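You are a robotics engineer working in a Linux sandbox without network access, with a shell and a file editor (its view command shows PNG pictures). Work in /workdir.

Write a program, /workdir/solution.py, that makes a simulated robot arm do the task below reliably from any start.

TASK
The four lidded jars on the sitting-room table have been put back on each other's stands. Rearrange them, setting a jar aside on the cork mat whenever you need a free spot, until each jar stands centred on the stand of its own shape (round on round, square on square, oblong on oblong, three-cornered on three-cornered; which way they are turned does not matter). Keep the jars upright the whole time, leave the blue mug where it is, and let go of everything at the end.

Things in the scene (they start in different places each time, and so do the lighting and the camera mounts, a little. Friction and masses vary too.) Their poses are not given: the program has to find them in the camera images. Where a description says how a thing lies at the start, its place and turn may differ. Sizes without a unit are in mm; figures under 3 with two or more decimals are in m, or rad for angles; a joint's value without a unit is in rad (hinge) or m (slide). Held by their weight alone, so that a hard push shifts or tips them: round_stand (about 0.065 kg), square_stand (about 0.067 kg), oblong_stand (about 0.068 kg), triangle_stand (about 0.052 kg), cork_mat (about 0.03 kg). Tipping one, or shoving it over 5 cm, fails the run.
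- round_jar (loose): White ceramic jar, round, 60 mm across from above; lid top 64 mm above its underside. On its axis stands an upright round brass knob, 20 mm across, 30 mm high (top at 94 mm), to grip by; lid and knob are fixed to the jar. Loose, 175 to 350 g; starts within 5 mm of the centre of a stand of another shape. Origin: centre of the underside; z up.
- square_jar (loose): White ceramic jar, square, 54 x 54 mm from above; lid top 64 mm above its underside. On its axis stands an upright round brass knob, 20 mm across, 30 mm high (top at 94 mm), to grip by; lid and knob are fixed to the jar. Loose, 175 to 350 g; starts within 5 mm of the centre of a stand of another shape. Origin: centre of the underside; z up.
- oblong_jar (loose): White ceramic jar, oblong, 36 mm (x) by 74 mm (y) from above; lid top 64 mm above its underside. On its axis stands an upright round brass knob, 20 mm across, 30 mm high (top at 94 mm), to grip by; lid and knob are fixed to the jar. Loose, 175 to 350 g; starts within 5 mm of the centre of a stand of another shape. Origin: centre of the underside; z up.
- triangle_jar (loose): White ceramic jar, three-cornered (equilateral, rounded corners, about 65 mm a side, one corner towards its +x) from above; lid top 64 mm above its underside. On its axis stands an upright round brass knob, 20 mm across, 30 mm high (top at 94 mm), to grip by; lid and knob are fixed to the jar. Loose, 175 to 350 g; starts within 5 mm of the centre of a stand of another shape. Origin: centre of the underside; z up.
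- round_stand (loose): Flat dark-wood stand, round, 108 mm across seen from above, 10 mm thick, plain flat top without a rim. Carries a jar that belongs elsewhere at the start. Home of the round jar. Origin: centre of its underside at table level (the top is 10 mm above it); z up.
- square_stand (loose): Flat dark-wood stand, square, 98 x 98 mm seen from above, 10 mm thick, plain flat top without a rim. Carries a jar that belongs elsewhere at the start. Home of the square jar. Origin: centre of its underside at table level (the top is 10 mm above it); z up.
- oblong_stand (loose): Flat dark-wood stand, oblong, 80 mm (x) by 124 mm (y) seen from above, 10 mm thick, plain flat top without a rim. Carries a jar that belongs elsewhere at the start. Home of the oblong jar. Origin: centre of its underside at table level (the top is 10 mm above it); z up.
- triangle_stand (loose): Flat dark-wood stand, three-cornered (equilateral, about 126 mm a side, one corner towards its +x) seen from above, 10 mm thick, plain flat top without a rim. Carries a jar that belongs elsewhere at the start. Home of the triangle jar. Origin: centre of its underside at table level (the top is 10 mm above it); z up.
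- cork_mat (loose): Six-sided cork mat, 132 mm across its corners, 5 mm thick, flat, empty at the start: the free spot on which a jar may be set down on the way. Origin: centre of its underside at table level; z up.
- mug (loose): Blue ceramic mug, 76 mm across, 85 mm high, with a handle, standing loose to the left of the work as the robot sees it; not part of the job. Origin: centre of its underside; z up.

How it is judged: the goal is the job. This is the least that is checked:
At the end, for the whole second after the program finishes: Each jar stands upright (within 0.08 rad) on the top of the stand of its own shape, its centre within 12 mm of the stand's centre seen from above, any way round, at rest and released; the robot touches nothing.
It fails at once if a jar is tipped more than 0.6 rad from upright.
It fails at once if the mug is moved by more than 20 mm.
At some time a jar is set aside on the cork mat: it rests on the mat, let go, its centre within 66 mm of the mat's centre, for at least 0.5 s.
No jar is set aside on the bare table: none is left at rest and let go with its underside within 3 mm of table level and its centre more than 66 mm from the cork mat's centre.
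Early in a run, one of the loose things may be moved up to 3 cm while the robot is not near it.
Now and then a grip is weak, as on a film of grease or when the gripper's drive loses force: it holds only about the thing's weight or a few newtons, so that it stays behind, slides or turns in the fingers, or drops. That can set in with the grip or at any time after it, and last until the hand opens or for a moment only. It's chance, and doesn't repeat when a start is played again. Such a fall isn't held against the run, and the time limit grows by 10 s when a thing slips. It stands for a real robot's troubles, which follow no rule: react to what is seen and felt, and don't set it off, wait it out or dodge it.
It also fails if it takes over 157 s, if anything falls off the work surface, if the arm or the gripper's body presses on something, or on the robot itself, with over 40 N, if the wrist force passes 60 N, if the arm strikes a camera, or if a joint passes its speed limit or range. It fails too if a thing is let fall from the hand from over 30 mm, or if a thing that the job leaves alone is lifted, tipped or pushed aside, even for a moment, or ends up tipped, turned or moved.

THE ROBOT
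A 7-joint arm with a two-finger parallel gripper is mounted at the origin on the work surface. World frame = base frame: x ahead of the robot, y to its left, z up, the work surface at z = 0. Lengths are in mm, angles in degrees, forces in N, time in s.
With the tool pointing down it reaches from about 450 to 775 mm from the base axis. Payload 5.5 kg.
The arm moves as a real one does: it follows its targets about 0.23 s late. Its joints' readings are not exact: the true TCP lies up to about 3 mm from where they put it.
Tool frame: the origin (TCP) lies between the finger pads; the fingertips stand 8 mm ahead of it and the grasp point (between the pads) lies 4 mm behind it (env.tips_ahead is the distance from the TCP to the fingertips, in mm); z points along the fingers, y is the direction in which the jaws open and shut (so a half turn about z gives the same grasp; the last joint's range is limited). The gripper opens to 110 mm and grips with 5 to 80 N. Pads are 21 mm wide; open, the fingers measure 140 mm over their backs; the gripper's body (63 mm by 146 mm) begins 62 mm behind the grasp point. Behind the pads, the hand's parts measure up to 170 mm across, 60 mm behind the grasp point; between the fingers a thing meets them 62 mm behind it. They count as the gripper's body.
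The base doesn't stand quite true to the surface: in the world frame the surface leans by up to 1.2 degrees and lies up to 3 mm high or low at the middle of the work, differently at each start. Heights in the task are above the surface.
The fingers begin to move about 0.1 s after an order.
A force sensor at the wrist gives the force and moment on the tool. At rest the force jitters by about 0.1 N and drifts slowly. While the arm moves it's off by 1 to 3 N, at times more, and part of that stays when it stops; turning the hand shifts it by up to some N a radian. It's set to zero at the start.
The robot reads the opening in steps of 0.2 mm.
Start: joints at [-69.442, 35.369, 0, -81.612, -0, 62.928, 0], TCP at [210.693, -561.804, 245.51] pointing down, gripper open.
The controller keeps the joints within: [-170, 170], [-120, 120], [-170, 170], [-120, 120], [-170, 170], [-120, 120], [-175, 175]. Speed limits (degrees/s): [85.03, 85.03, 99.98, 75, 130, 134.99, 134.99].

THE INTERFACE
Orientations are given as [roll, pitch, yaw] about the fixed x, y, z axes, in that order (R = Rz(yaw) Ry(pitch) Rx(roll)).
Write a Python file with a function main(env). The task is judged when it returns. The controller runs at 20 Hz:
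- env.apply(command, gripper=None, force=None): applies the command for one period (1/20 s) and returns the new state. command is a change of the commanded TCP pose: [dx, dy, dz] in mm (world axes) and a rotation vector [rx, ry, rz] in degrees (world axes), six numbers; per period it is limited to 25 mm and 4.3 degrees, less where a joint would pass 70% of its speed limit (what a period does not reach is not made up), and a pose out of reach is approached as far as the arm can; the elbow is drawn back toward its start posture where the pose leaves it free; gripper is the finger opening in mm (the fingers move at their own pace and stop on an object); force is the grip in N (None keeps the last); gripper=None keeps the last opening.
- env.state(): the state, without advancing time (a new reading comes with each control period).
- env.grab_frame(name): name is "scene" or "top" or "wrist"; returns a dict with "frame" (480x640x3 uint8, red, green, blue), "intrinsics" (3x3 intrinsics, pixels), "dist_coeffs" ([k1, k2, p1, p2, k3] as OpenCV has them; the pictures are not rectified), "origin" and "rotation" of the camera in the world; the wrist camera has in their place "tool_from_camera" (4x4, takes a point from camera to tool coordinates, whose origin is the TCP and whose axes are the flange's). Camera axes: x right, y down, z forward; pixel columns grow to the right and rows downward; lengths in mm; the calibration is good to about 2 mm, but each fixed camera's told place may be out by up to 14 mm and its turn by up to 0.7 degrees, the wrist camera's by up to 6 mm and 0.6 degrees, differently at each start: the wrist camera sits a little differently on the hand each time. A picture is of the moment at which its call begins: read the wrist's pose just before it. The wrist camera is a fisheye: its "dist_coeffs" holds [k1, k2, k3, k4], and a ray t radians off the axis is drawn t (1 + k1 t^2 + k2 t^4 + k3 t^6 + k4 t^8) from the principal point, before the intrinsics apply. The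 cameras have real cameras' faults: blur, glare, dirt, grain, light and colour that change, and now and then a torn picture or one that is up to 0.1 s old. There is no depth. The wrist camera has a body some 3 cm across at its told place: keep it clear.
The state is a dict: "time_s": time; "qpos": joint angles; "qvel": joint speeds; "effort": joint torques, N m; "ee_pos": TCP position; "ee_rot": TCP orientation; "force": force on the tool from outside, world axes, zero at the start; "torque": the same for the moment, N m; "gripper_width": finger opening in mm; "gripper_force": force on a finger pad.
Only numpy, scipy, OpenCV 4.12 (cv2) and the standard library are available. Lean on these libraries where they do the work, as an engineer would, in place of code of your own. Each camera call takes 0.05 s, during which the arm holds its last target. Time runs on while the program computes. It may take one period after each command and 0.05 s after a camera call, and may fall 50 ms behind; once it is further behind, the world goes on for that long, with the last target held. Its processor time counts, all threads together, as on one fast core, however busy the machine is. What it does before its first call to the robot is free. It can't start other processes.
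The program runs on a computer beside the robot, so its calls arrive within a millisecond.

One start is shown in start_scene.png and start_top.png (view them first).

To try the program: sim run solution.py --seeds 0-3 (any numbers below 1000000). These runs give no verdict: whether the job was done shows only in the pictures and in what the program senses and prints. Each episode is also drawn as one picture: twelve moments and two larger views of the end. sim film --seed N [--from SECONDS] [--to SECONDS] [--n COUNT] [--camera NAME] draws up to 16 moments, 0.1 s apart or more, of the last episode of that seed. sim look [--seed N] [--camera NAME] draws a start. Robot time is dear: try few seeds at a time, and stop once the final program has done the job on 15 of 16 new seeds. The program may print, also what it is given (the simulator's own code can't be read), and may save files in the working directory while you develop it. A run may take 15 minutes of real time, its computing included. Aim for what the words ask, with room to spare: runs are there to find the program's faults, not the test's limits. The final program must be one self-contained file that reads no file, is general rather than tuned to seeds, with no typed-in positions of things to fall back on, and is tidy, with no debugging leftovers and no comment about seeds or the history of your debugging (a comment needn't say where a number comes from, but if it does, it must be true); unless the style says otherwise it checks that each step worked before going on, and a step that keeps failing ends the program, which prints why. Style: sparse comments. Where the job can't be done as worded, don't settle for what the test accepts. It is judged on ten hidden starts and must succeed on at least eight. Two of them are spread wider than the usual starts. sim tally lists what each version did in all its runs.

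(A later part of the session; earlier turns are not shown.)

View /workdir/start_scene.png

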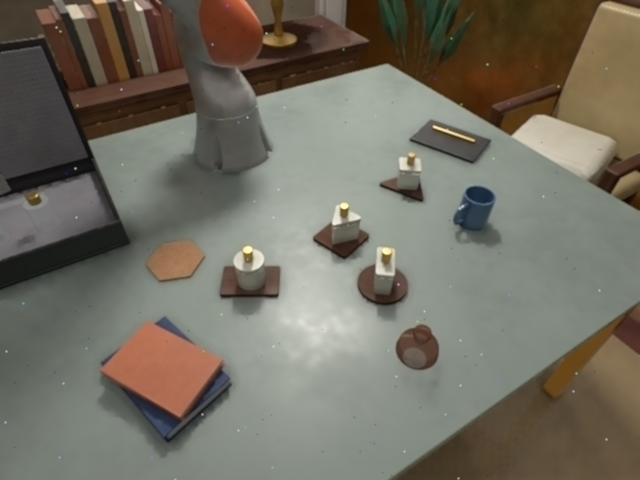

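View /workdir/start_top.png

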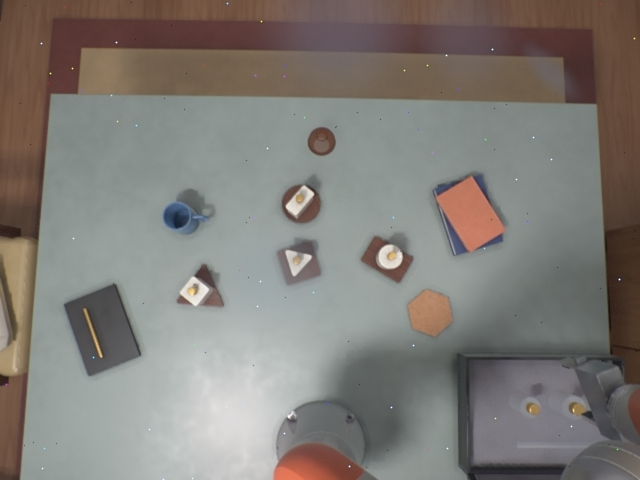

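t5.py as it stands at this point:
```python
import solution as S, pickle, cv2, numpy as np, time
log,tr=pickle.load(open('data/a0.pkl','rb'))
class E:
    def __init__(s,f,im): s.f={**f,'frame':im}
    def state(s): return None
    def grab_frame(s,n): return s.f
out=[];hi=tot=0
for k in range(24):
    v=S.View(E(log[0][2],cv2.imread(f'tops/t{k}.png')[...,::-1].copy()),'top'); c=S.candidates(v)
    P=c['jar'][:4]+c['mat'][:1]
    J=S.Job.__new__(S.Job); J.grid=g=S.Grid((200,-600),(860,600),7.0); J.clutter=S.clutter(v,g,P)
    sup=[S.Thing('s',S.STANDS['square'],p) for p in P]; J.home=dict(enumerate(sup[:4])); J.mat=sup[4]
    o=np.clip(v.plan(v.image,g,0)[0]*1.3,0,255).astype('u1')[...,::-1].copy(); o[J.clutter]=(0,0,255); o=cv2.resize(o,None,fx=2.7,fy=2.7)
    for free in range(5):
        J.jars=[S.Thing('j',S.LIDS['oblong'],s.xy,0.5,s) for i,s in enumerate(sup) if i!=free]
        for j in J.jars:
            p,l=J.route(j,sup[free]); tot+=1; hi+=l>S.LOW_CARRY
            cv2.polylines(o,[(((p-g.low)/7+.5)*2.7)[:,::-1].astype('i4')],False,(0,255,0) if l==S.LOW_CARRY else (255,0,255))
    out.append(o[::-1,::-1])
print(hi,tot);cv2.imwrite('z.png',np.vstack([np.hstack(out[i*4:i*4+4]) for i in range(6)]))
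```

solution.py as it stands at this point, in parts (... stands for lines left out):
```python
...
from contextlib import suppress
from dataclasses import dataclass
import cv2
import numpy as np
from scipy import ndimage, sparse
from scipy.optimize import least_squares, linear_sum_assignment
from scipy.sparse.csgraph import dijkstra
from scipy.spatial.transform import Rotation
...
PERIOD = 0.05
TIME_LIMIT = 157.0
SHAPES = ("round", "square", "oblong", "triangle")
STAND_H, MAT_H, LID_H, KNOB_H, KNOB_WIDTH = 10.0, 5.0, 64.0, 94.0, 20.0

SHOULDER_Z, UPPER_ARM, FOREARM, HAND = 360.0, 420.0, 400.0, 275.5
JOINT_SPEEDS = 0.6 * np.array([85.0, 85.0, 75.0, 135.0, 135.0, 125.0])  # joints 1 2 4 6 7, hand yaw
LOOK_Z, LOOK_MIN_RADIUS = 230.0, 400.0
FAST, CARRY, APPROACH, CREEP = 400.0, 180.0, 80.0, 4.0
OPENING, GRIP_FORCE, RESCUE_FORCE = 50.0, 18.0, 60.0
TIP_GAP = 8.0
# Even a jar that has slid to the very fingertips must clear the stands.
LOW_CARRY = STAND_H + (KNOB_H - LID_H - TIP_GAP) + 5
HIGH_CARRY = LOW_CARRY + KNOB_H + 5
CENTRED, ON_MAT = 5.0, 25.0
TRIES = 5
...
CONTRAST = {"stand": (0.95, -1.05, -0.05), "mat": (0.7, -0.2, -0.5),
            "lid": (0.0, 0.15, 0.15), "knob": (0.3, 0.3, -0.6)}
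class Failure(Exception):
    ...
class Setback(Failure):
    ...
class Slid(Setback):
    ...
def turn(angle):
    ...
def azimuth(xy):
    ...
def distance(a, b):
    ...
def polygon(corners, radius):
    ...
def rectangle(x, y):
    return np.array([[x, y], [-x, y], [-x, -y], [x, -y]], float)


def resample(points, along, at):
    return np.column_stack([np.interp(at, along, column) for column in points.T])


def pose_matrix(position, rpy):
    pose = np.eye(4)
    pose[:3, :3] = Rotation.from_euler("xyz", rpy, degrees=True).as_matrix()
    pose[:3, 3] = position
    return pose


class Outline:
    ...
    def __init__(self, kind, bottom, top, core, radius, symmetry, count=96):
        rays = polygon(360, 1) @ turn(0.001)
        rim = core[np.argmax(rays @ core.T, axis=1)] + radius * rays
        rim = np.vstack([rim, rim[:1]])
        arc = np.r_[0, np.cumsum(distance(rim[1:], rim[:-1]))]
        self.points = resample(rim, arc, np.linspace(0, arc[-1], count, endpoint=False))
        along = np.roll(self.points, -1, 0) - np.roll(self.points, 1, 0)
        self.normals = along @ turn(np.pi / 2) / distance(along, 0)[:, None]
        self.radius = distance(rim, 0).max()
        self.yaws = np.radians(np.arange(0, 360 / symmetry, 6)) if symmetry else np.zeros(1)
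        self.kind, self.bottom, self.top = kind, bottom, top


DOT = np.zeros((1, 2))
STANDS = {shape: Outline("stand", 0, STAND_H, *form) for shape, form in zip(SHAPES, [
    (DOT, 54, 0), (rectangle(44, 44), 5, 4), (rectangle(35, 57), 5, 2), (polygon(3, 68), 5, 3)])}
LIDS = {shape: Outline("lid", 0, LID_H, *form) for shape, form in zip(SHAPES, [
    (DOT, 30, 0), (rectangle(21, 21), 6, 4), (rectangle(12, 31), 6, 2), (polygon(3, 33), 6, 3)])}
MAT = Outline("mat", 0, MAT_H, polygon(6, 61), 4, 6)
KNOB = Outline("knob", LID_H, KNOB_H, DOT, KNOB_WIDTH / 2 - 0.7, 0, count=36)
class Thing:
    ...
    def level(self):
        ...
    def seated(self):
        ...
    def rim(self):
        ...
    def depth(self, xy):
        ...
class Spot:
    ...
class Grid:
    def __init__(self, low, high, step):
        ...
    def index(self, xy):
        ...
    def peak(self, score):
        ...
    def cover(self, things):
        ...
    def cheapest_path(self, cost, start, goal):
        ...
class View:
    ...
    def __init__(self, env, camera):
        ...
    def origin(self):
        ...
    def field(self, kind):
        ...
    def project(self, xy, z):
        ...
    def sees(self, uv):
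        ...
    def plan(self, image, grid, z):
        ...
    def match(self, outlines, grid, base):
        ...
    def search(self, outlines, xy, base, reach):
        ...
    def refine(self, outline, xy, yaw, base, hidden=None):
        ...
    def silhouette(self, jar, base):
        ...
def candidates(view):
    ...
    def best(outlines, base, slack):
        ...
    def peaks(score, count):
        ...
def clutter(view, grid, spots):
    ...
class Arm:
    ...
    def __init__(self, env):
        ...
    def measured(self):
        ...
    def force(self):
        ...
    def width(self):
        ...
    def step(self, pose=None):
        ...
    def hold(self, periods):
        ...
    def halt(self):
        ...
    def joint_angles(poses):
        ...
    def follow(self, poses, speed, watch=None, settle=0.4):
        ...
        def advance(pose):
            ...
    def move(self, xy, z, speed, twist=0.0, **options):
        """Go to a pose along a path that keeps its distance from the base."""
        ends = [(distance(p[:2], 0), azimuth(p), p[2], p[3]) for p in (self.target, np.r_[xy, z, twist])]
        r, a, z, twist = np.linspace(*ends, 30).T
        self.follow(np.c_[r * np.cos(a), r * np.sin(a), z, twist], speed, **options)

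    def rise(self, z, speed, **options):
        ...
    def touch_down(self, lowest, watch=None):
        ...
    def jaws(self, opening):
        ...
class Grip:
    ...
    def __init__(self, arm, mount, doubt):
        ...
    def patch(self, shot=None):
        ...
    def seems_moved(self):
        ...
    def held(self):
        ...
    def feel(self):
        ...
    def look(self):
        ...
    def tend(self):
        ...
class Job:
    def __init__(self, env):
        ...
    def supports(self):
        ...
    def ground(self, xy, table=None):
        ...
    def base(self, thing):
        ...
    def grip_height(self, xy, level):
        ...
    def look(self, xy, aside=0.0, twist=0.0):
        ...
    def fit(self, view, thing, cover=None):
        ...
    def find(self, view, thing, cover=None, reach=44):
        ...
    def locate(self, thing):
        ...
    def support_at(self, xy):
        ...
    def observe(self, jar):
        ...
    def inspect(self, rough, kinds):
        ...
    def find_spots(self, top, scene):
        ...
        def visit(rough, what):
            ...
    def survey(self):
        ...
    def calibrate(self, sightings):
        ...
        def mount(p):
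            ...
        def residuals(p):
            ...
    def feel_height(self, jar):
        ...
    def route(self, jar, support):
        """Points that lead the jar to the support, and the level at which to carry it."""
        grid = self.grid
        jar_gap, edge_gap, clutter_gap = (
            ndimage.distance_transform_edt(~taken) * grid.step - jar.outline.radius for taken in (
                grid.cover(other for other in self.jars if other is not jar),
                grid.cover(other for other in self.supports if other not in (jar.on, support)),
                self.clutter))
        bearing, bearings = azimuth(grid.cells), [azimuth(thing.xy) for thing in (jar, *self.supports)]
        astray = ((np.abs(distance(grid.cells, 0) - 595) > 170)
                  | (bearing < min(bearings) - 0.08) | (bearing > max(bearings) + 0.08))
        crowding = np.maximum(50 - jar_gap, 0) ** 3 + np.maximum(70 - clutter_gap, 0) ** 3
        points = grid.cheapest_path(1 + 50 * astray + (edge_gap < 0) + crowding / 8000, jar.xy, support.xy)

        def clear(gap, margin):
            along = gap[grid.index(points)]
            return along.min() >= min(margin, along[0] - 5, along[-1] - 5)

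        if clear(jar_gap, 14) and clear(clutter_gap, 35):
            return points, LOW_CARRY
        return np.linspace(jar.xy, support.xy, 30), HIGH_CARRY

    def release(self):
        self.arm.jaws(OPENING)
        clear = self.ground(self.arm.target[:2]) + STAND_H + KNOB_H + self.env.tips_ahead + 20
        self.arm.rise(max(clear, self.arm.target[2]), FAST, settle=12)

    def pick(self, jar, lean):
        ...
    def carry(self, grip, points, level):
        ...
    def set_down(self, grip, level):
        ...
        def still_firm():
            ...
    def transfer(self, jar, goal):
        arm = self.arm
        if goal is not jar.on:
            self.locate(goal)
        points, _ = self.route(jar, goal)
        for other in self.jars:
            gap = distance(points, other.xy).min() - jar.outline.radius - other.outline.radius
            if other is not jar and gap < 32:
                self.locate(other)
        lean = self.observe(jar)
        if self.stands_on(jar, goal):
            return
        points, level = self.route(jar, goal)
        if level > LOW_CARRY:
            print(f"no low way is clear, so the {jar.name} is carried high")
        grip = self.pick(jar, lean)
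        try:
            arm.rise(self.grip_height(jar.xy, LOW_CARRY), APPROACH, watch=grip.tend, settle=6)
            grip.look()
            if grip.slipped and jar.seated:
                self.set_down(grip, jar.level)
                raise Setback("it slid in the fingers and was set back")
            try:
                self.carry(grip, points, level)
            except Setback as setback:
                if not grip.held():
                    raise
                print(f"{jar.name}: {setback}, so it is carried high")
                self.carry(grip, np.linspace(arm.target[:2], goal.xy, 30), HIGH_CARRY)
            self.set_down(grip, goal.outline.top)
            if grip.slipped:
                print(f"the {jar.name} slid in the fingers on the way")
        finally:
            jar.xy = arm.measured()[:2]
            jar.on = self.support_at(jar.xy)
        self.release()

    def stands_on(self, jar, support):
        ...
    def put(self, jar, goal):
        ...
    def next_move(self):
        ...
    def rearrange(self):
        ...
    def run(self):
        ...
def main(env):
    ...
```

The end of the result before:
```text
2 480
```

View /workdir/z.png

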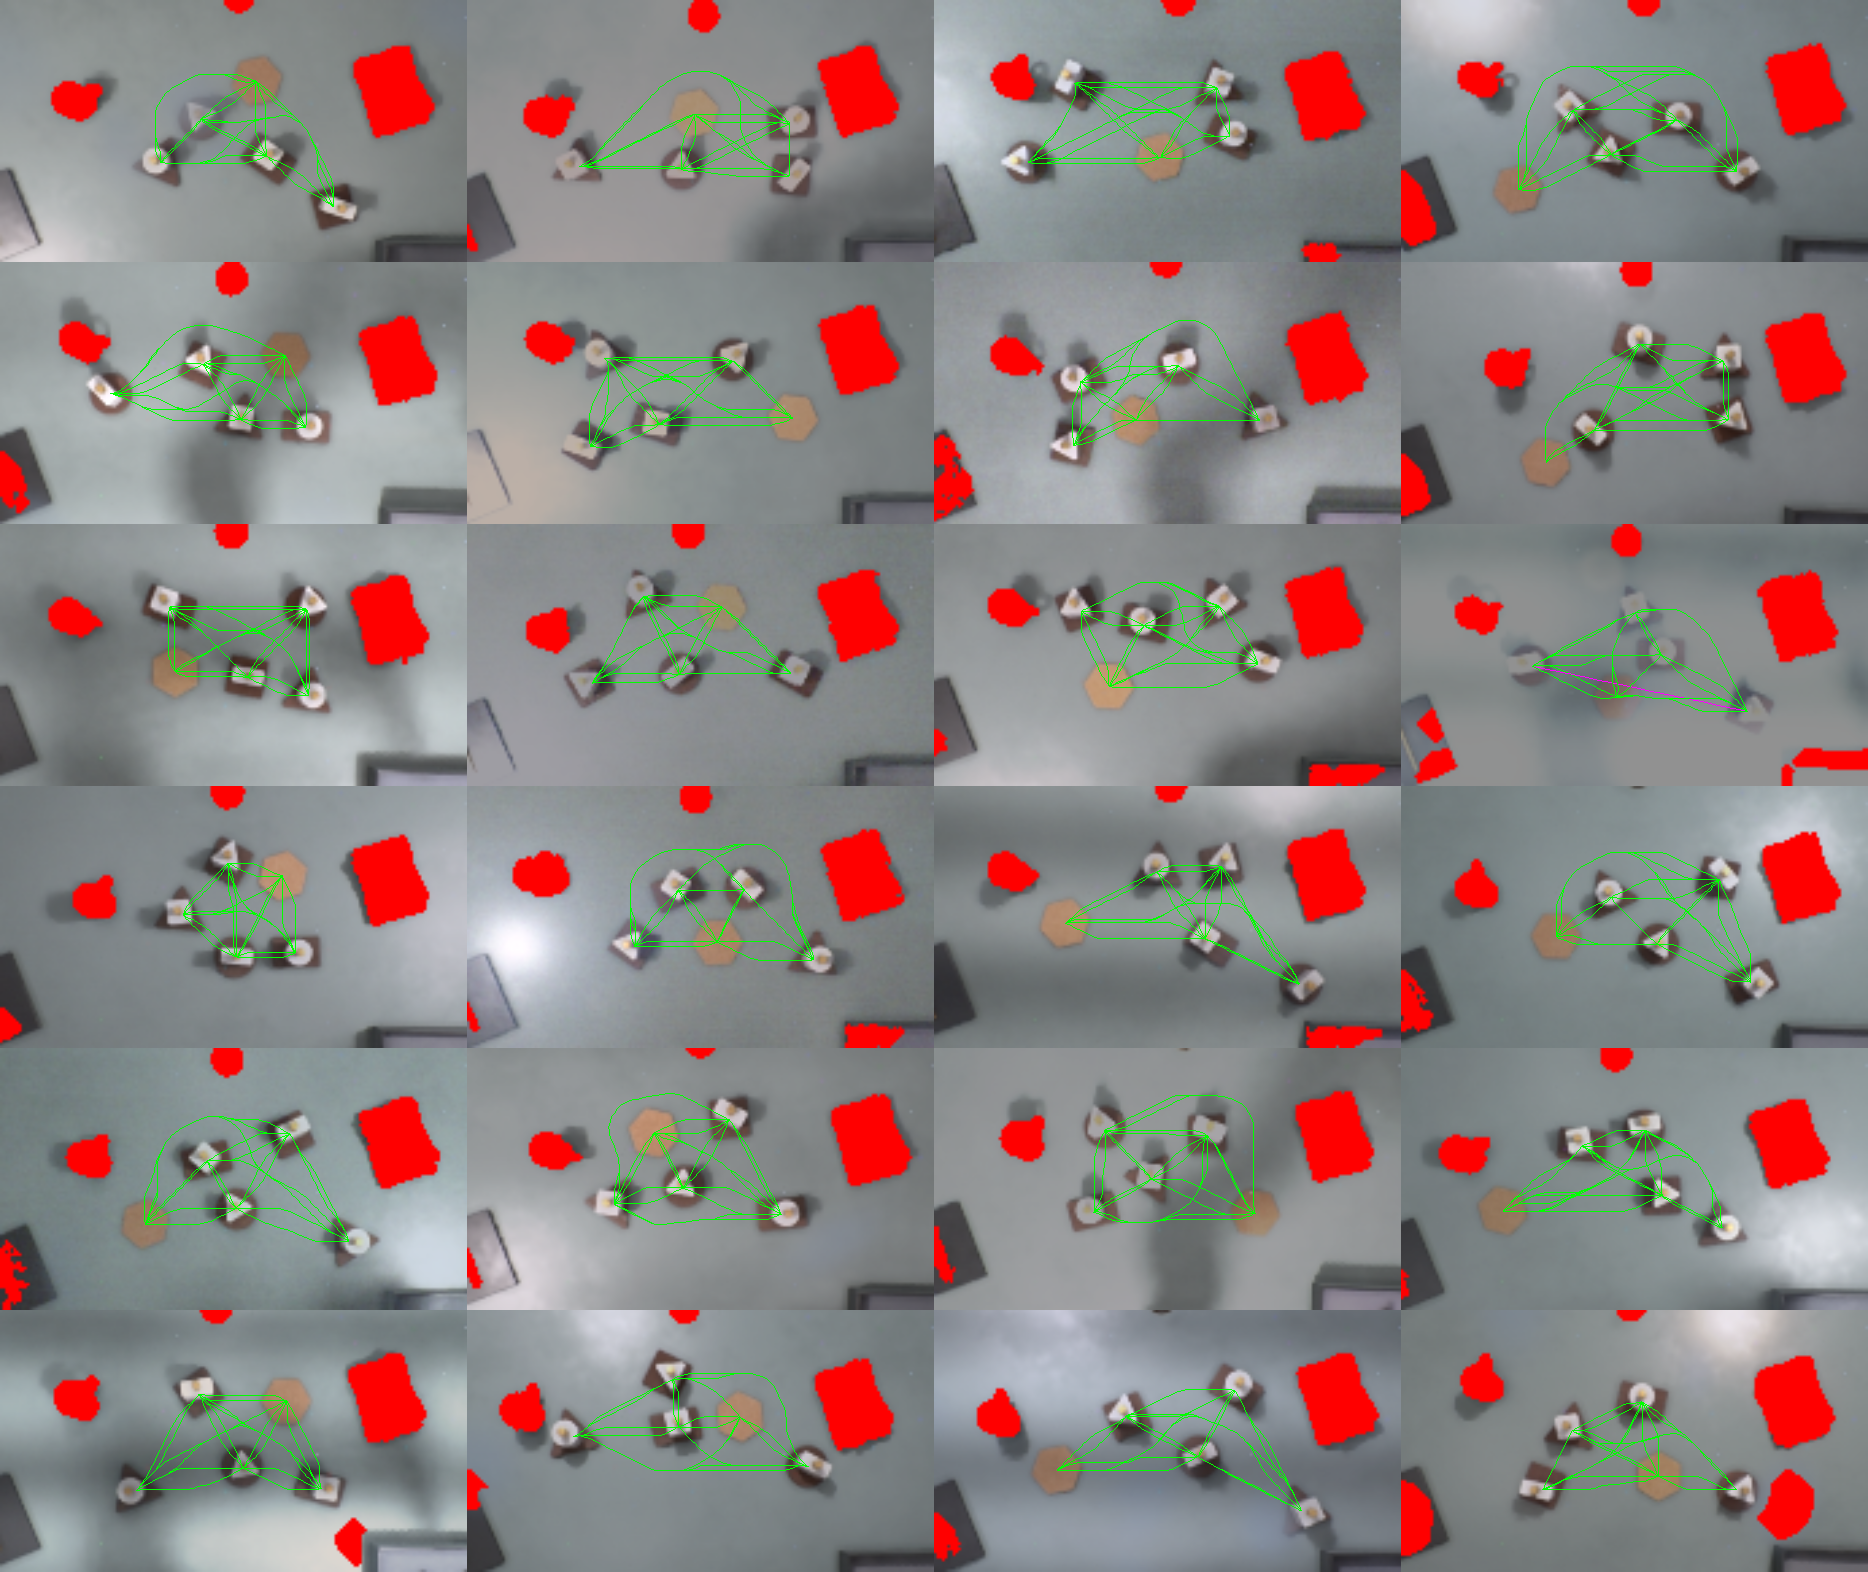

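```bash
cd /workdir; md5sum solution.py; sim run solution.py --seeds 100-103 | tee final_a.txt
```

```text
19edd16d746cdc878a1a90f0eaa4ba5b  solution.py
seed 100: ran (113.98 s, 1.03 s of it while the program computed)
  peaks (forces smoothed over 0.04 s; joint_speed as a share of its limit): {'wrist_N': 10.06, 'joint_speed': 0.59}
  printed:
    found: triangle jar on round stand, oblong jar on square stand, square jar on triangle stand, round jar on oblong stand
    done, mm off centre: triangle jar 0.1, oblong jar 0.6, square jar 0.6, round jar 0.8
seed 101: ran (127.25 s, 0.95 s of it while the program computed)
  peaks (forces smoothed over 0.04 s; joint_speed as a share of its limit): {'wrist_N': 16.73, 'joint_speed': 0.6}
  printed:
    found: square jar on oblong stand, triangle jar on round stand, oblong jar on square stand, round jar on triangle stand
    triangle jar to triangle stand: it slipped out of the fingers
    done, mm off centre: square jar 0.5, triangle jar 0.7, oblong jar 0.4, round jar 0.2
seed 102: ran (106.56 s, 0.91 s of it while the program computed)
  peaks (forces smoothed over 0.04 s; joint_speed as a share of its limit): {'wrist_N': 9.81, 'joint_speed': 0.6}
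  printed:
    found: triangle jar on square stand, oblong jar on round stand, round jar on triangle stand, square jar on oblong stand
    no low way is clear, so the square jar is carried high
    the square jar slid in the fingers on the way
    done, mm off centre: triangle jar 0.1, oblong jar 0.5, round jar 0.5, square jar 0.6
seed 103: ran (119.38 s, 0.93 s of it while the program computed)
  peaks (forces smoothed over 0.04 s; joint_speed as a share of its limit): {'wrist_N': 13.48, 'joint_speed': 0.59}
  printed:
    found: round jar on oblong stand, oblong jar on round stand, square jar on triangle stand, triangle jar on square stand
    done, mm off centre: round jar 0.6, oblong jar 0.7, square jar 0.6, triangle jar 0.8
seed 100 drawn, picture: /workdir/pics/film_18_100.png
seed 101 drawn, picture: /workdir/pics/film_18_101.png
seed 102 drawn, picture: /workdir/pics/film_18_102.png
seed 103 drawn, picture: /workdir/pics/film_18_103.png
4 run
```

View /workdir/pics/film_18_101.png

View /workdir/pics/film_18_102.png

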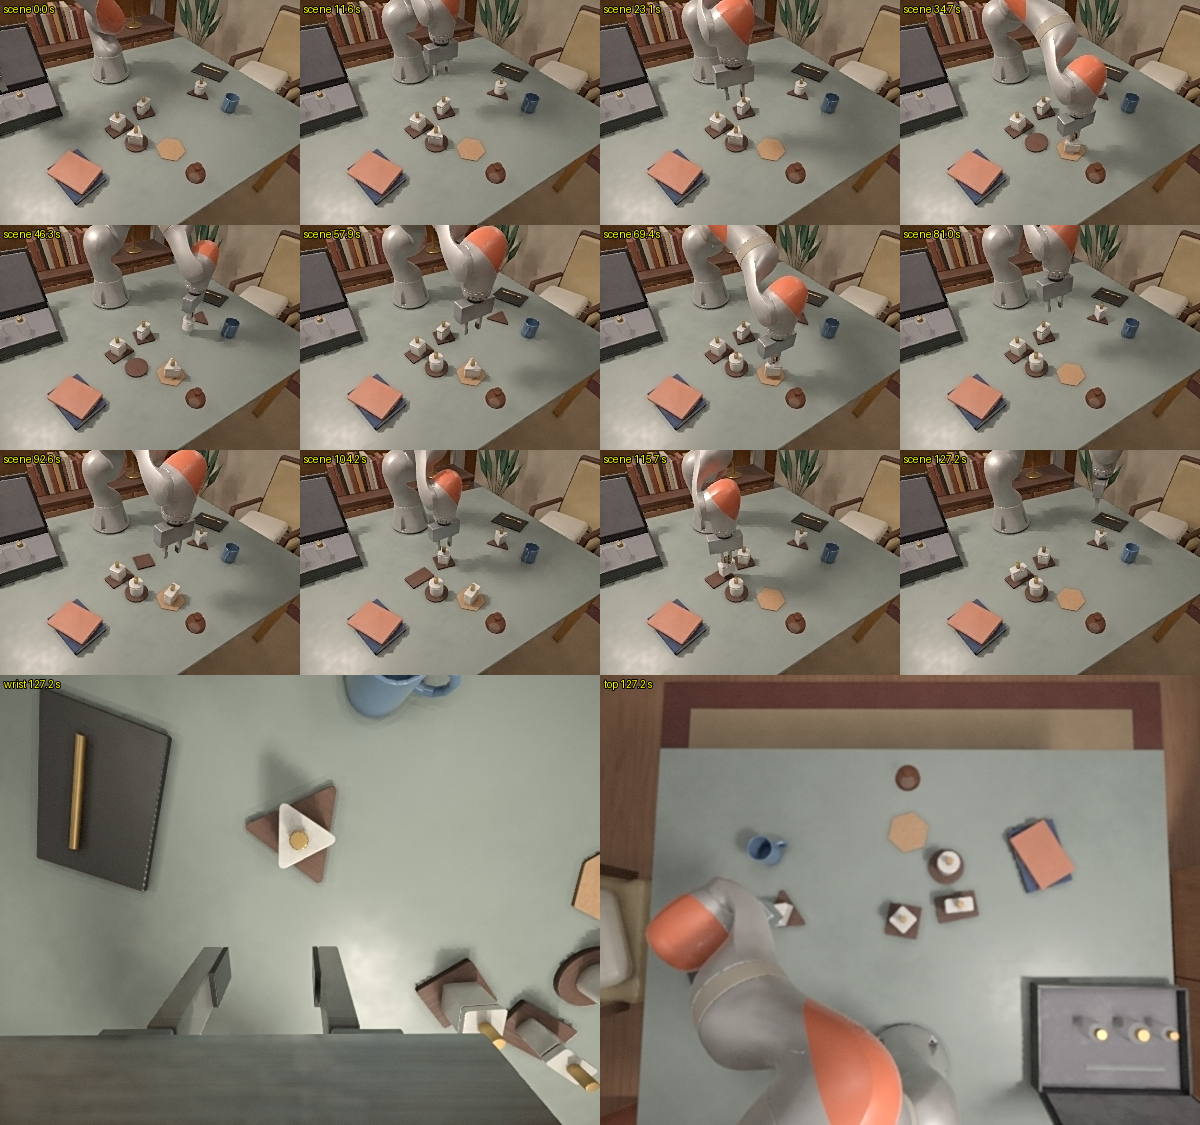

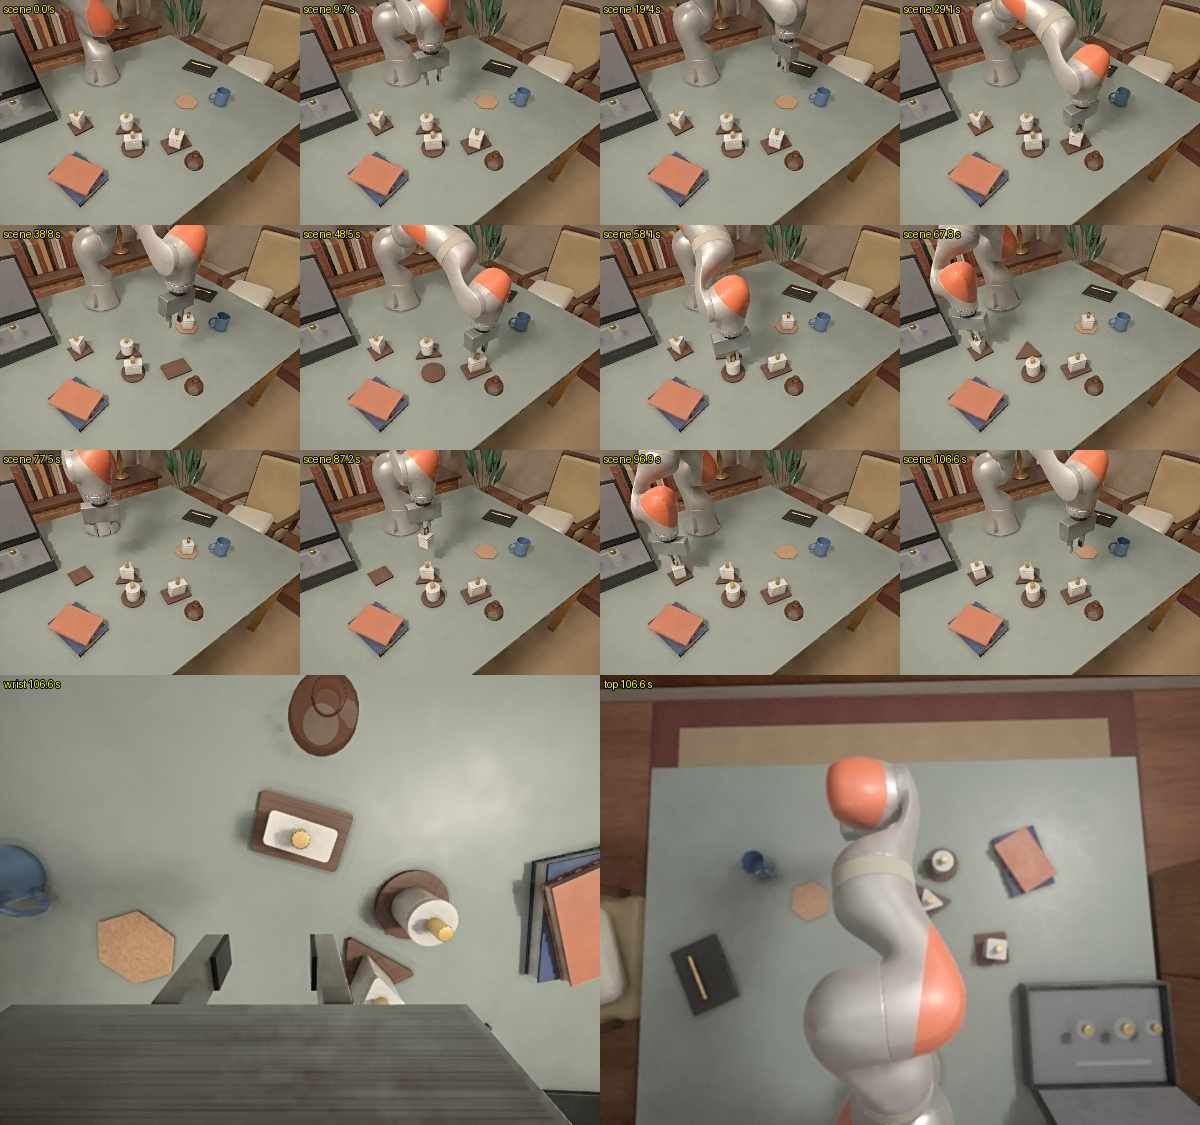

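```bash
cd /workdir; python3 - <<'E'
s=open('solution.py').read()
def rep(a,b):
    global s
    assert s.count(a)==1,(s.count(a),a)
    s=s.replace(a,b)
def between(a,b,new):
    global s
    i=s.index(a); j=s.index(b,i); s=s[:i]+new+s[j:]
between('        bearing, bearings =','    def release','''        bearing, bearings = azimuth(grid.cells), [azimuth(thing.xy) for thing in (jar, *self.supports)]
        reach_gap = np.minimum(distance(grid.cells, 0) - REACH[0], REACH[1] - distance(grid.cells, 0))
        margins = (jar_gap, 14), (clutter_gap, 35), (reach_gap, 0)
        barred = sum(gap < margin + 5 for gap, margin in margins)
        barred += (bearing < min(bearings) - 0.08) | (bearing > max(bearings) + 0.08)
        crowding = np.maximum(50 - jar_gap, 0) ** 3 + np.maximum(70 - clutter_gap, 0) ** 3
        points = grid.cheapest_path(1 + 200 * barred + (edge_gap < 0) + crowding / 8000, jar.xy, support.xy)
        for gap, margin in margins:
            along = gap[grid.index(points)]
            if along.min() < min(margin, along[0] - 5, along[-1] - 5):
                return arc(jar.xy, support.xy), HIGH_CARRY
        return points, LOW_CARRY

''')
rep('np.linspace(arm.target[:2], goal.xy, 30)','arc(arm.target[:2], goal.xy)')
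between('''        """Go to a pose along''','    def rise','''        self.follow(arc(self.target, np.r_[xy, z, twist]), speed, **options)

''')
rep('''def pose_matrix''','''def arc(start, end):
    """Points between two poses that swing round the robot's base rather than cut in towards it."""
    r, a, *rest = np.linspace(*[(distance(p[:2], 0), azimuth(p), *p[2:]) for p in (start, end)], 30).T
    return np.column_stack([r * np.cos(a), r * np.sin(a), *rest])


def pose_matrix''')
rep('LOOK_Z, LOOK_MIN','REACH = 417.0, 775.0\nLOOK_Z, LOOK_MIN')
rep('''        arc = np.r_[0, np.cumsum(distance(rim[1:], rim[:-1]))]
        self.points = resample(rim, arc, np.linspace(0, arc[-1], count, endpoint=False))''','''        run = np.r_[0, np.cumsum(distance(rim[1:], rim[:-1]))]
        self.points = resample(rim, run, np.linspace(0, run[-1], count, endpoint=False))''')
open('solution.py','w').write(s)
E
python3 t5.py; python3 -c "
import solution as S,numpy as np
print(S.Arm.joint_angles(np.array([[417,0,105,0],[415,0,105,0],[775,0,230,0.]])))"; sed -n '/^class Arm/,/^class Job/p' solution.py
```

View /workdir/z.png

```text
2 480
[[  0.          30.12767077 118.84311429 148.97078506   0.
    0.        ]
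 [  0.          29.96724309 119.16755879 149.13480188   0.
    0.        ]
 [  0.          63.83846953  31.85454786  95.69301739   0.
    0.        ]]
class Arm:
    """The arm with its hand pointing down. A pose is x, y, z and the hand's twist from radial."""

    def __init__(self, env):
        self.env = env
        self.target = self.measured()
        self.opening, self.squeeze = OPENING, GRIP_FORCE

    def measured(self):
        state = self.env.state()
        xyz = np.array(state["ee_pos"])
        twist = (state["ee_rot"][2] - np.degrees(azimuth(xyz))) % 360 - 180
        return np.r_[xyz, twist]

    def force(self):
        return np.array(self.env.state()["force"])

    def width(self):
        return self.env.state()["gripper_width"]

    def step(self, pose=None):
        pose = self.target if pose is None else pose
        change = pose - self.target
        change[3] += np.degrees(azimuth(pose) - azimuth(self.target))
        self.env.apply([*change[:3], 0, 0, change[3]], gripper=self.opening, force=self.squeeze)
        self.target = np.array(pose)

    def hold(self, periods):
        """Stand still; returns the mean force."""
        forces = []
        for _ in range(periods):
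            self.step()
            forces.append(self.force())
        return np.mean(forces, axis=0)

    def halt(self):
        """Take back the part of the command that the arm has not yet followed."""
        here = self.measured()
        for pose in np.linspace(self.target, here, 2 + int(distance(here, self.target) / 7))[1:]:
            self.step(pose)
        self.hold(4)

    @staticmethod
    def joint_angles(poses):
        r, h = distance(poses[:, :2], 0), poses[:, 2] + HAND - SHOULDER_Z
        cosine = (r ** 2 + h ** 2 - UPPER_ARM ** 2 - FOREARM ** 2) / (2 * UPPER_ARM * FOREARM)
        elbow = np.arccos(np.clip(cosine, -1, 1))
        shoulder = np.arctan2(r, h) - np.arctan2(FOREARM * np.sin(elbow), UPPER_ARM + FOREARM * np.cos(elbow))
        base, twist = azimuth(poses), np.radians(poses[:, 3])
        return np.degrees(np.c_[base, shoulder, elbow, shoulder + elbow, twist, base + twist])

    def follow(self, poses, speed, watch=None, settle=0.4):
        """Run through closely spaced poses; watch() is called each period and may raise."""
        poses = np.vstack([self.target, poses])
        times = np.maximum(distance(poses[1:, :3], poses[:-1, :3]) / speed,
                           (np.abs(np.diff(self.joint_angles(poses), axis=0)) / JOINT_SPEEDS).max(1))
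        clock = np.r_[0, np.cumsum(times + 1e-9)]
        ticks = np.arange(-2, clock[-1] / PERIOD + 3) * PERIOD
        track = ndimage.uniform_filter1d(resample(poses, clock, ticks), 5, axis=0, mode="nearest")

        def advance(pose):
            self.step(pose)
            if distance(self.force(), rest) > 12:
                raise Setback("the hand met something")
            if watch:
                watch()

        rest = self.force()
        try:
            for pose in track[1:]:
                advance(pose)
            for period in range(1, 61):
                if distance(self.measured(), poses[-1]) < settle:
                    return
                if period % 20 == 0:  # make up for motion that the controller cut short
                    self.target = self.measured()
                advance(poses[-1])
            raise Setback("the arm did not reach its pose")
        except Setback:
            self.halt()
            raise

    def move(self, xy, z, speed, twist=0.0, **options):
        self.follow(arc(self.target, np.r_[xy, z, twist]), speed, **options)

    def rise(self, z, speed, **options):
        self.move(self.target[:2], z, speed, self.target[3], **options)

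    def touch_down(self, lowest, watch=None):
        """Creep down until something pushes back; returns the height there."""
        forces = [self.hold(2)[2]] * 8
        while self.measured()[2] > lowest:
            self.step(self.target - (0, 0, CREEP * PERIOD, 0))
            forces.append(self.force()[2])
            if forces[-1] - np.median(forces[-20:]) > 2.5:
                height = self.measured()[2]
                self.halt()
                return height
            if watch:
                watch()
        raise Setback("felt nothing underneath")

    def jaws(self, opening):
        """Move the fingers and wait until they stand still."""
        self.opening, self.squeeze = opening, GRIP_FORCE
        widths = []
        while len(widths) < 7 or (np.ptp(widths[-3:]) > 0.3 and len(widths) < 40):
            self.step()
            widths.append(self.width())
        return widths[-1]


class Grip:
    """Watches a freshly gripped knob; doubt is how much lower than planned the jar may hang."""

    def __init__(self, arm, mount, doubt):
        self.arm, self.doubt, self.width = arm, doubt, arm.width()
        self.slipped, self.periods = False, 0
        shot = arm.env.grab_frame("wrist")
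        foot = np.linalg.solve(mount, [0, 0, arm.env.tips_ahead + TIP_GAP, 1])[:3]
        lens = np.array(shot["intrinsics"]), np.array(shot["dist_coeffs"])
        u, v = cv2.fisheye.projectPoints(foot[None, None], np.zeros(3), np.zeros(3), *lens)[0].ravel().astype(int)
        self.window = np.s_[v - 62:v + 62, u - 64:u + 64]
        self.knob = np.median([self.patch(shot), self.patch(), self.patch()], axis=0)[30:-30, 30:-30]

    def patch(self, shot=None):
        image = (shot or self.arm.env.grab_frame("wrist"))["frame"][self.window]
        return cv2.GaussianBlur(image.astype(np.float32) @ np.float32(CONTRAST["knob"]), (0, 0), 1)

    def seems_moved(self):
        corner = cv2.minMaxLoc(cv2.matchTemplate(self.patch(), self.knob, cv2.TM_CCOEFF_NORMED))[3]
        return distance(np.array(corner), 30) > 3.5

    def held(self):
        return abs(self.arm.width() - KNOB_WIDTH) < 6

    def feel(self):
        if not self.held():
            raise Setback("it slipped out of the fingers")
        weak = self.arm.env.state()["gripper_force"] < 0.85 * GRIP_FORCE
        self.slipped = self.slipped or weak or abs(self.arm.width() - self.width) > 0.35

    def look(self):
        # Two pictures must agree, as one may be torn.
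        self.slipped = self.slipped or (self.seems_moved() and self.seems_moved())

    def tend(self):
        """Feel each period, look now and then, and squeeze harder once the jar slides."""
        self.periods += 1
        self.feel()
        if self.periods % 6 == 0:
            self.look()
        if self.slipped:
            self.arm.squeeze = RESCUE_FORCE


# ---------------------------------------------------------------- the job

class Job:
```

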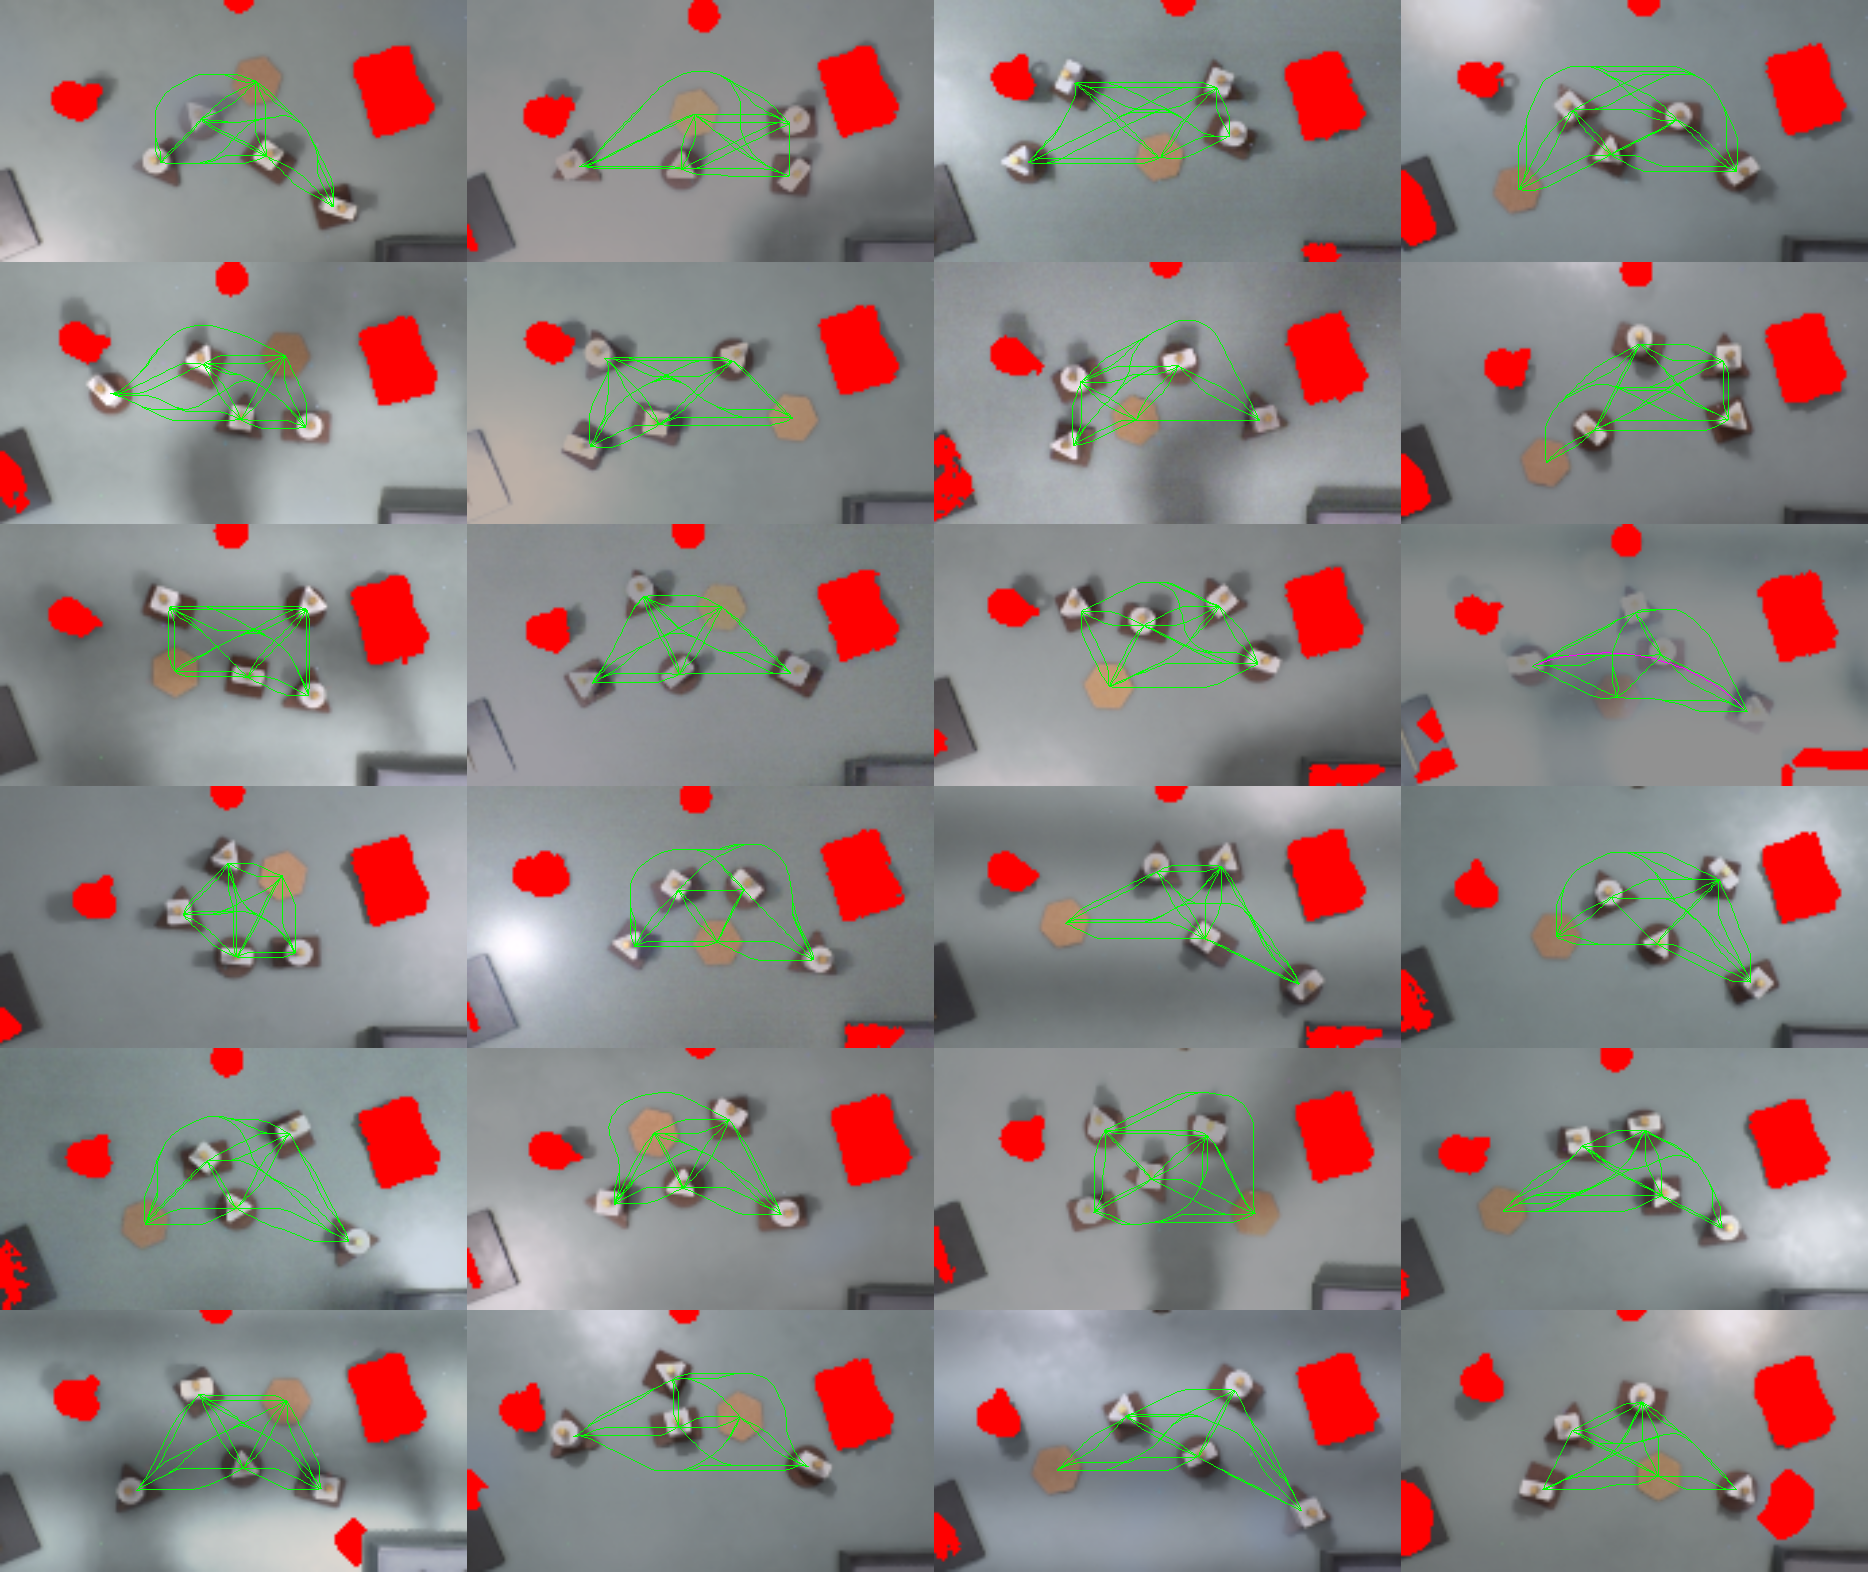

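```bash
cd /workdir; sed -i 's/^REACH = 417.0, 775.0/REACH = 421.0, 775.0/' solution.py; md5sum solution.py; sim run solution.py --seeds 200-203 | tee final_b.txt
```

```text
4da49cd968decf902f9889fd7efd89ac  solution.py
seed 200: ran (99.91 s, 1.06 s of it while the program computed)
  peaks (forces smoothed over 0.04 s; joint_speed as a share of its limit): {'wrist_N': 11.82, 'joint_speed': 0.6}
  printed:
    found: triangle jar on round stand, oblong jar on square stand, square jar on triangle stand, round jar on oblong stand
    done, mm off centre: triangle jar 0.4, oblong jar 0.6, square jar 0.2, round jar 0.6
seed 201: ran (101.93 s, 0.83 s of it while the program computed)
  peaks (forces smoothed over 0.04 s; joint_speed as a share of its limit): {'wrist_N': 20.88, 'joint_speed': 0.59}
  printed:
    found: square jar on oblong stand, triangle jar on square stand, round jar on triangle stand, oblong jar on round stand
    done, mm off centre: square jar 0.7, triangle jar 0.2, round jar 0.7, oblong jar 1.1
seed 202: ran (125.19 s, 0.94 s of it while the program computed)
  peaks (forces smoothed over 0.04 s; joint_speed as a share of its limit): {'wrist_N': 15.06, 'joint_speed': 0.6}
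  printed:
    found: triangle jar on square stand, oblong jar on round stand, square jar on triangle stand, round jar on oblong stand
    no low way is clear, so the square jar is carried high
    done, mm off centre: triangle jar 0.3, oblong jar 0.6, square jar 0.7, round jar 0.8
seed 203: ran (115.14 s, 0.89 s of it while the program computed)
  peaks (forces smoothed over 0.04 s; joint_speed as a share of its limit): {'wrist_N': 16.04, 'joint_speed': 0.59}
  printed:
    found: oblong jar on square stand, square jar on oblong stand, triangle jar on round stand, round jar on triangle stand
    done, mm off centre: oblong jar 0.6, square jar 0.6, triangle jar 0.6, round jar 0.5
seed 200 drawn, picture: /workdir/pics/film_22_200.png
seed 201 drawn, picture: /workdir/pics/film_22_201.png
seed 202 drawn, picture: /workdir/pics/film_22_202.png
seed 203 drawn, picture: /workdir/pics/film_22_203.png
4 run
```

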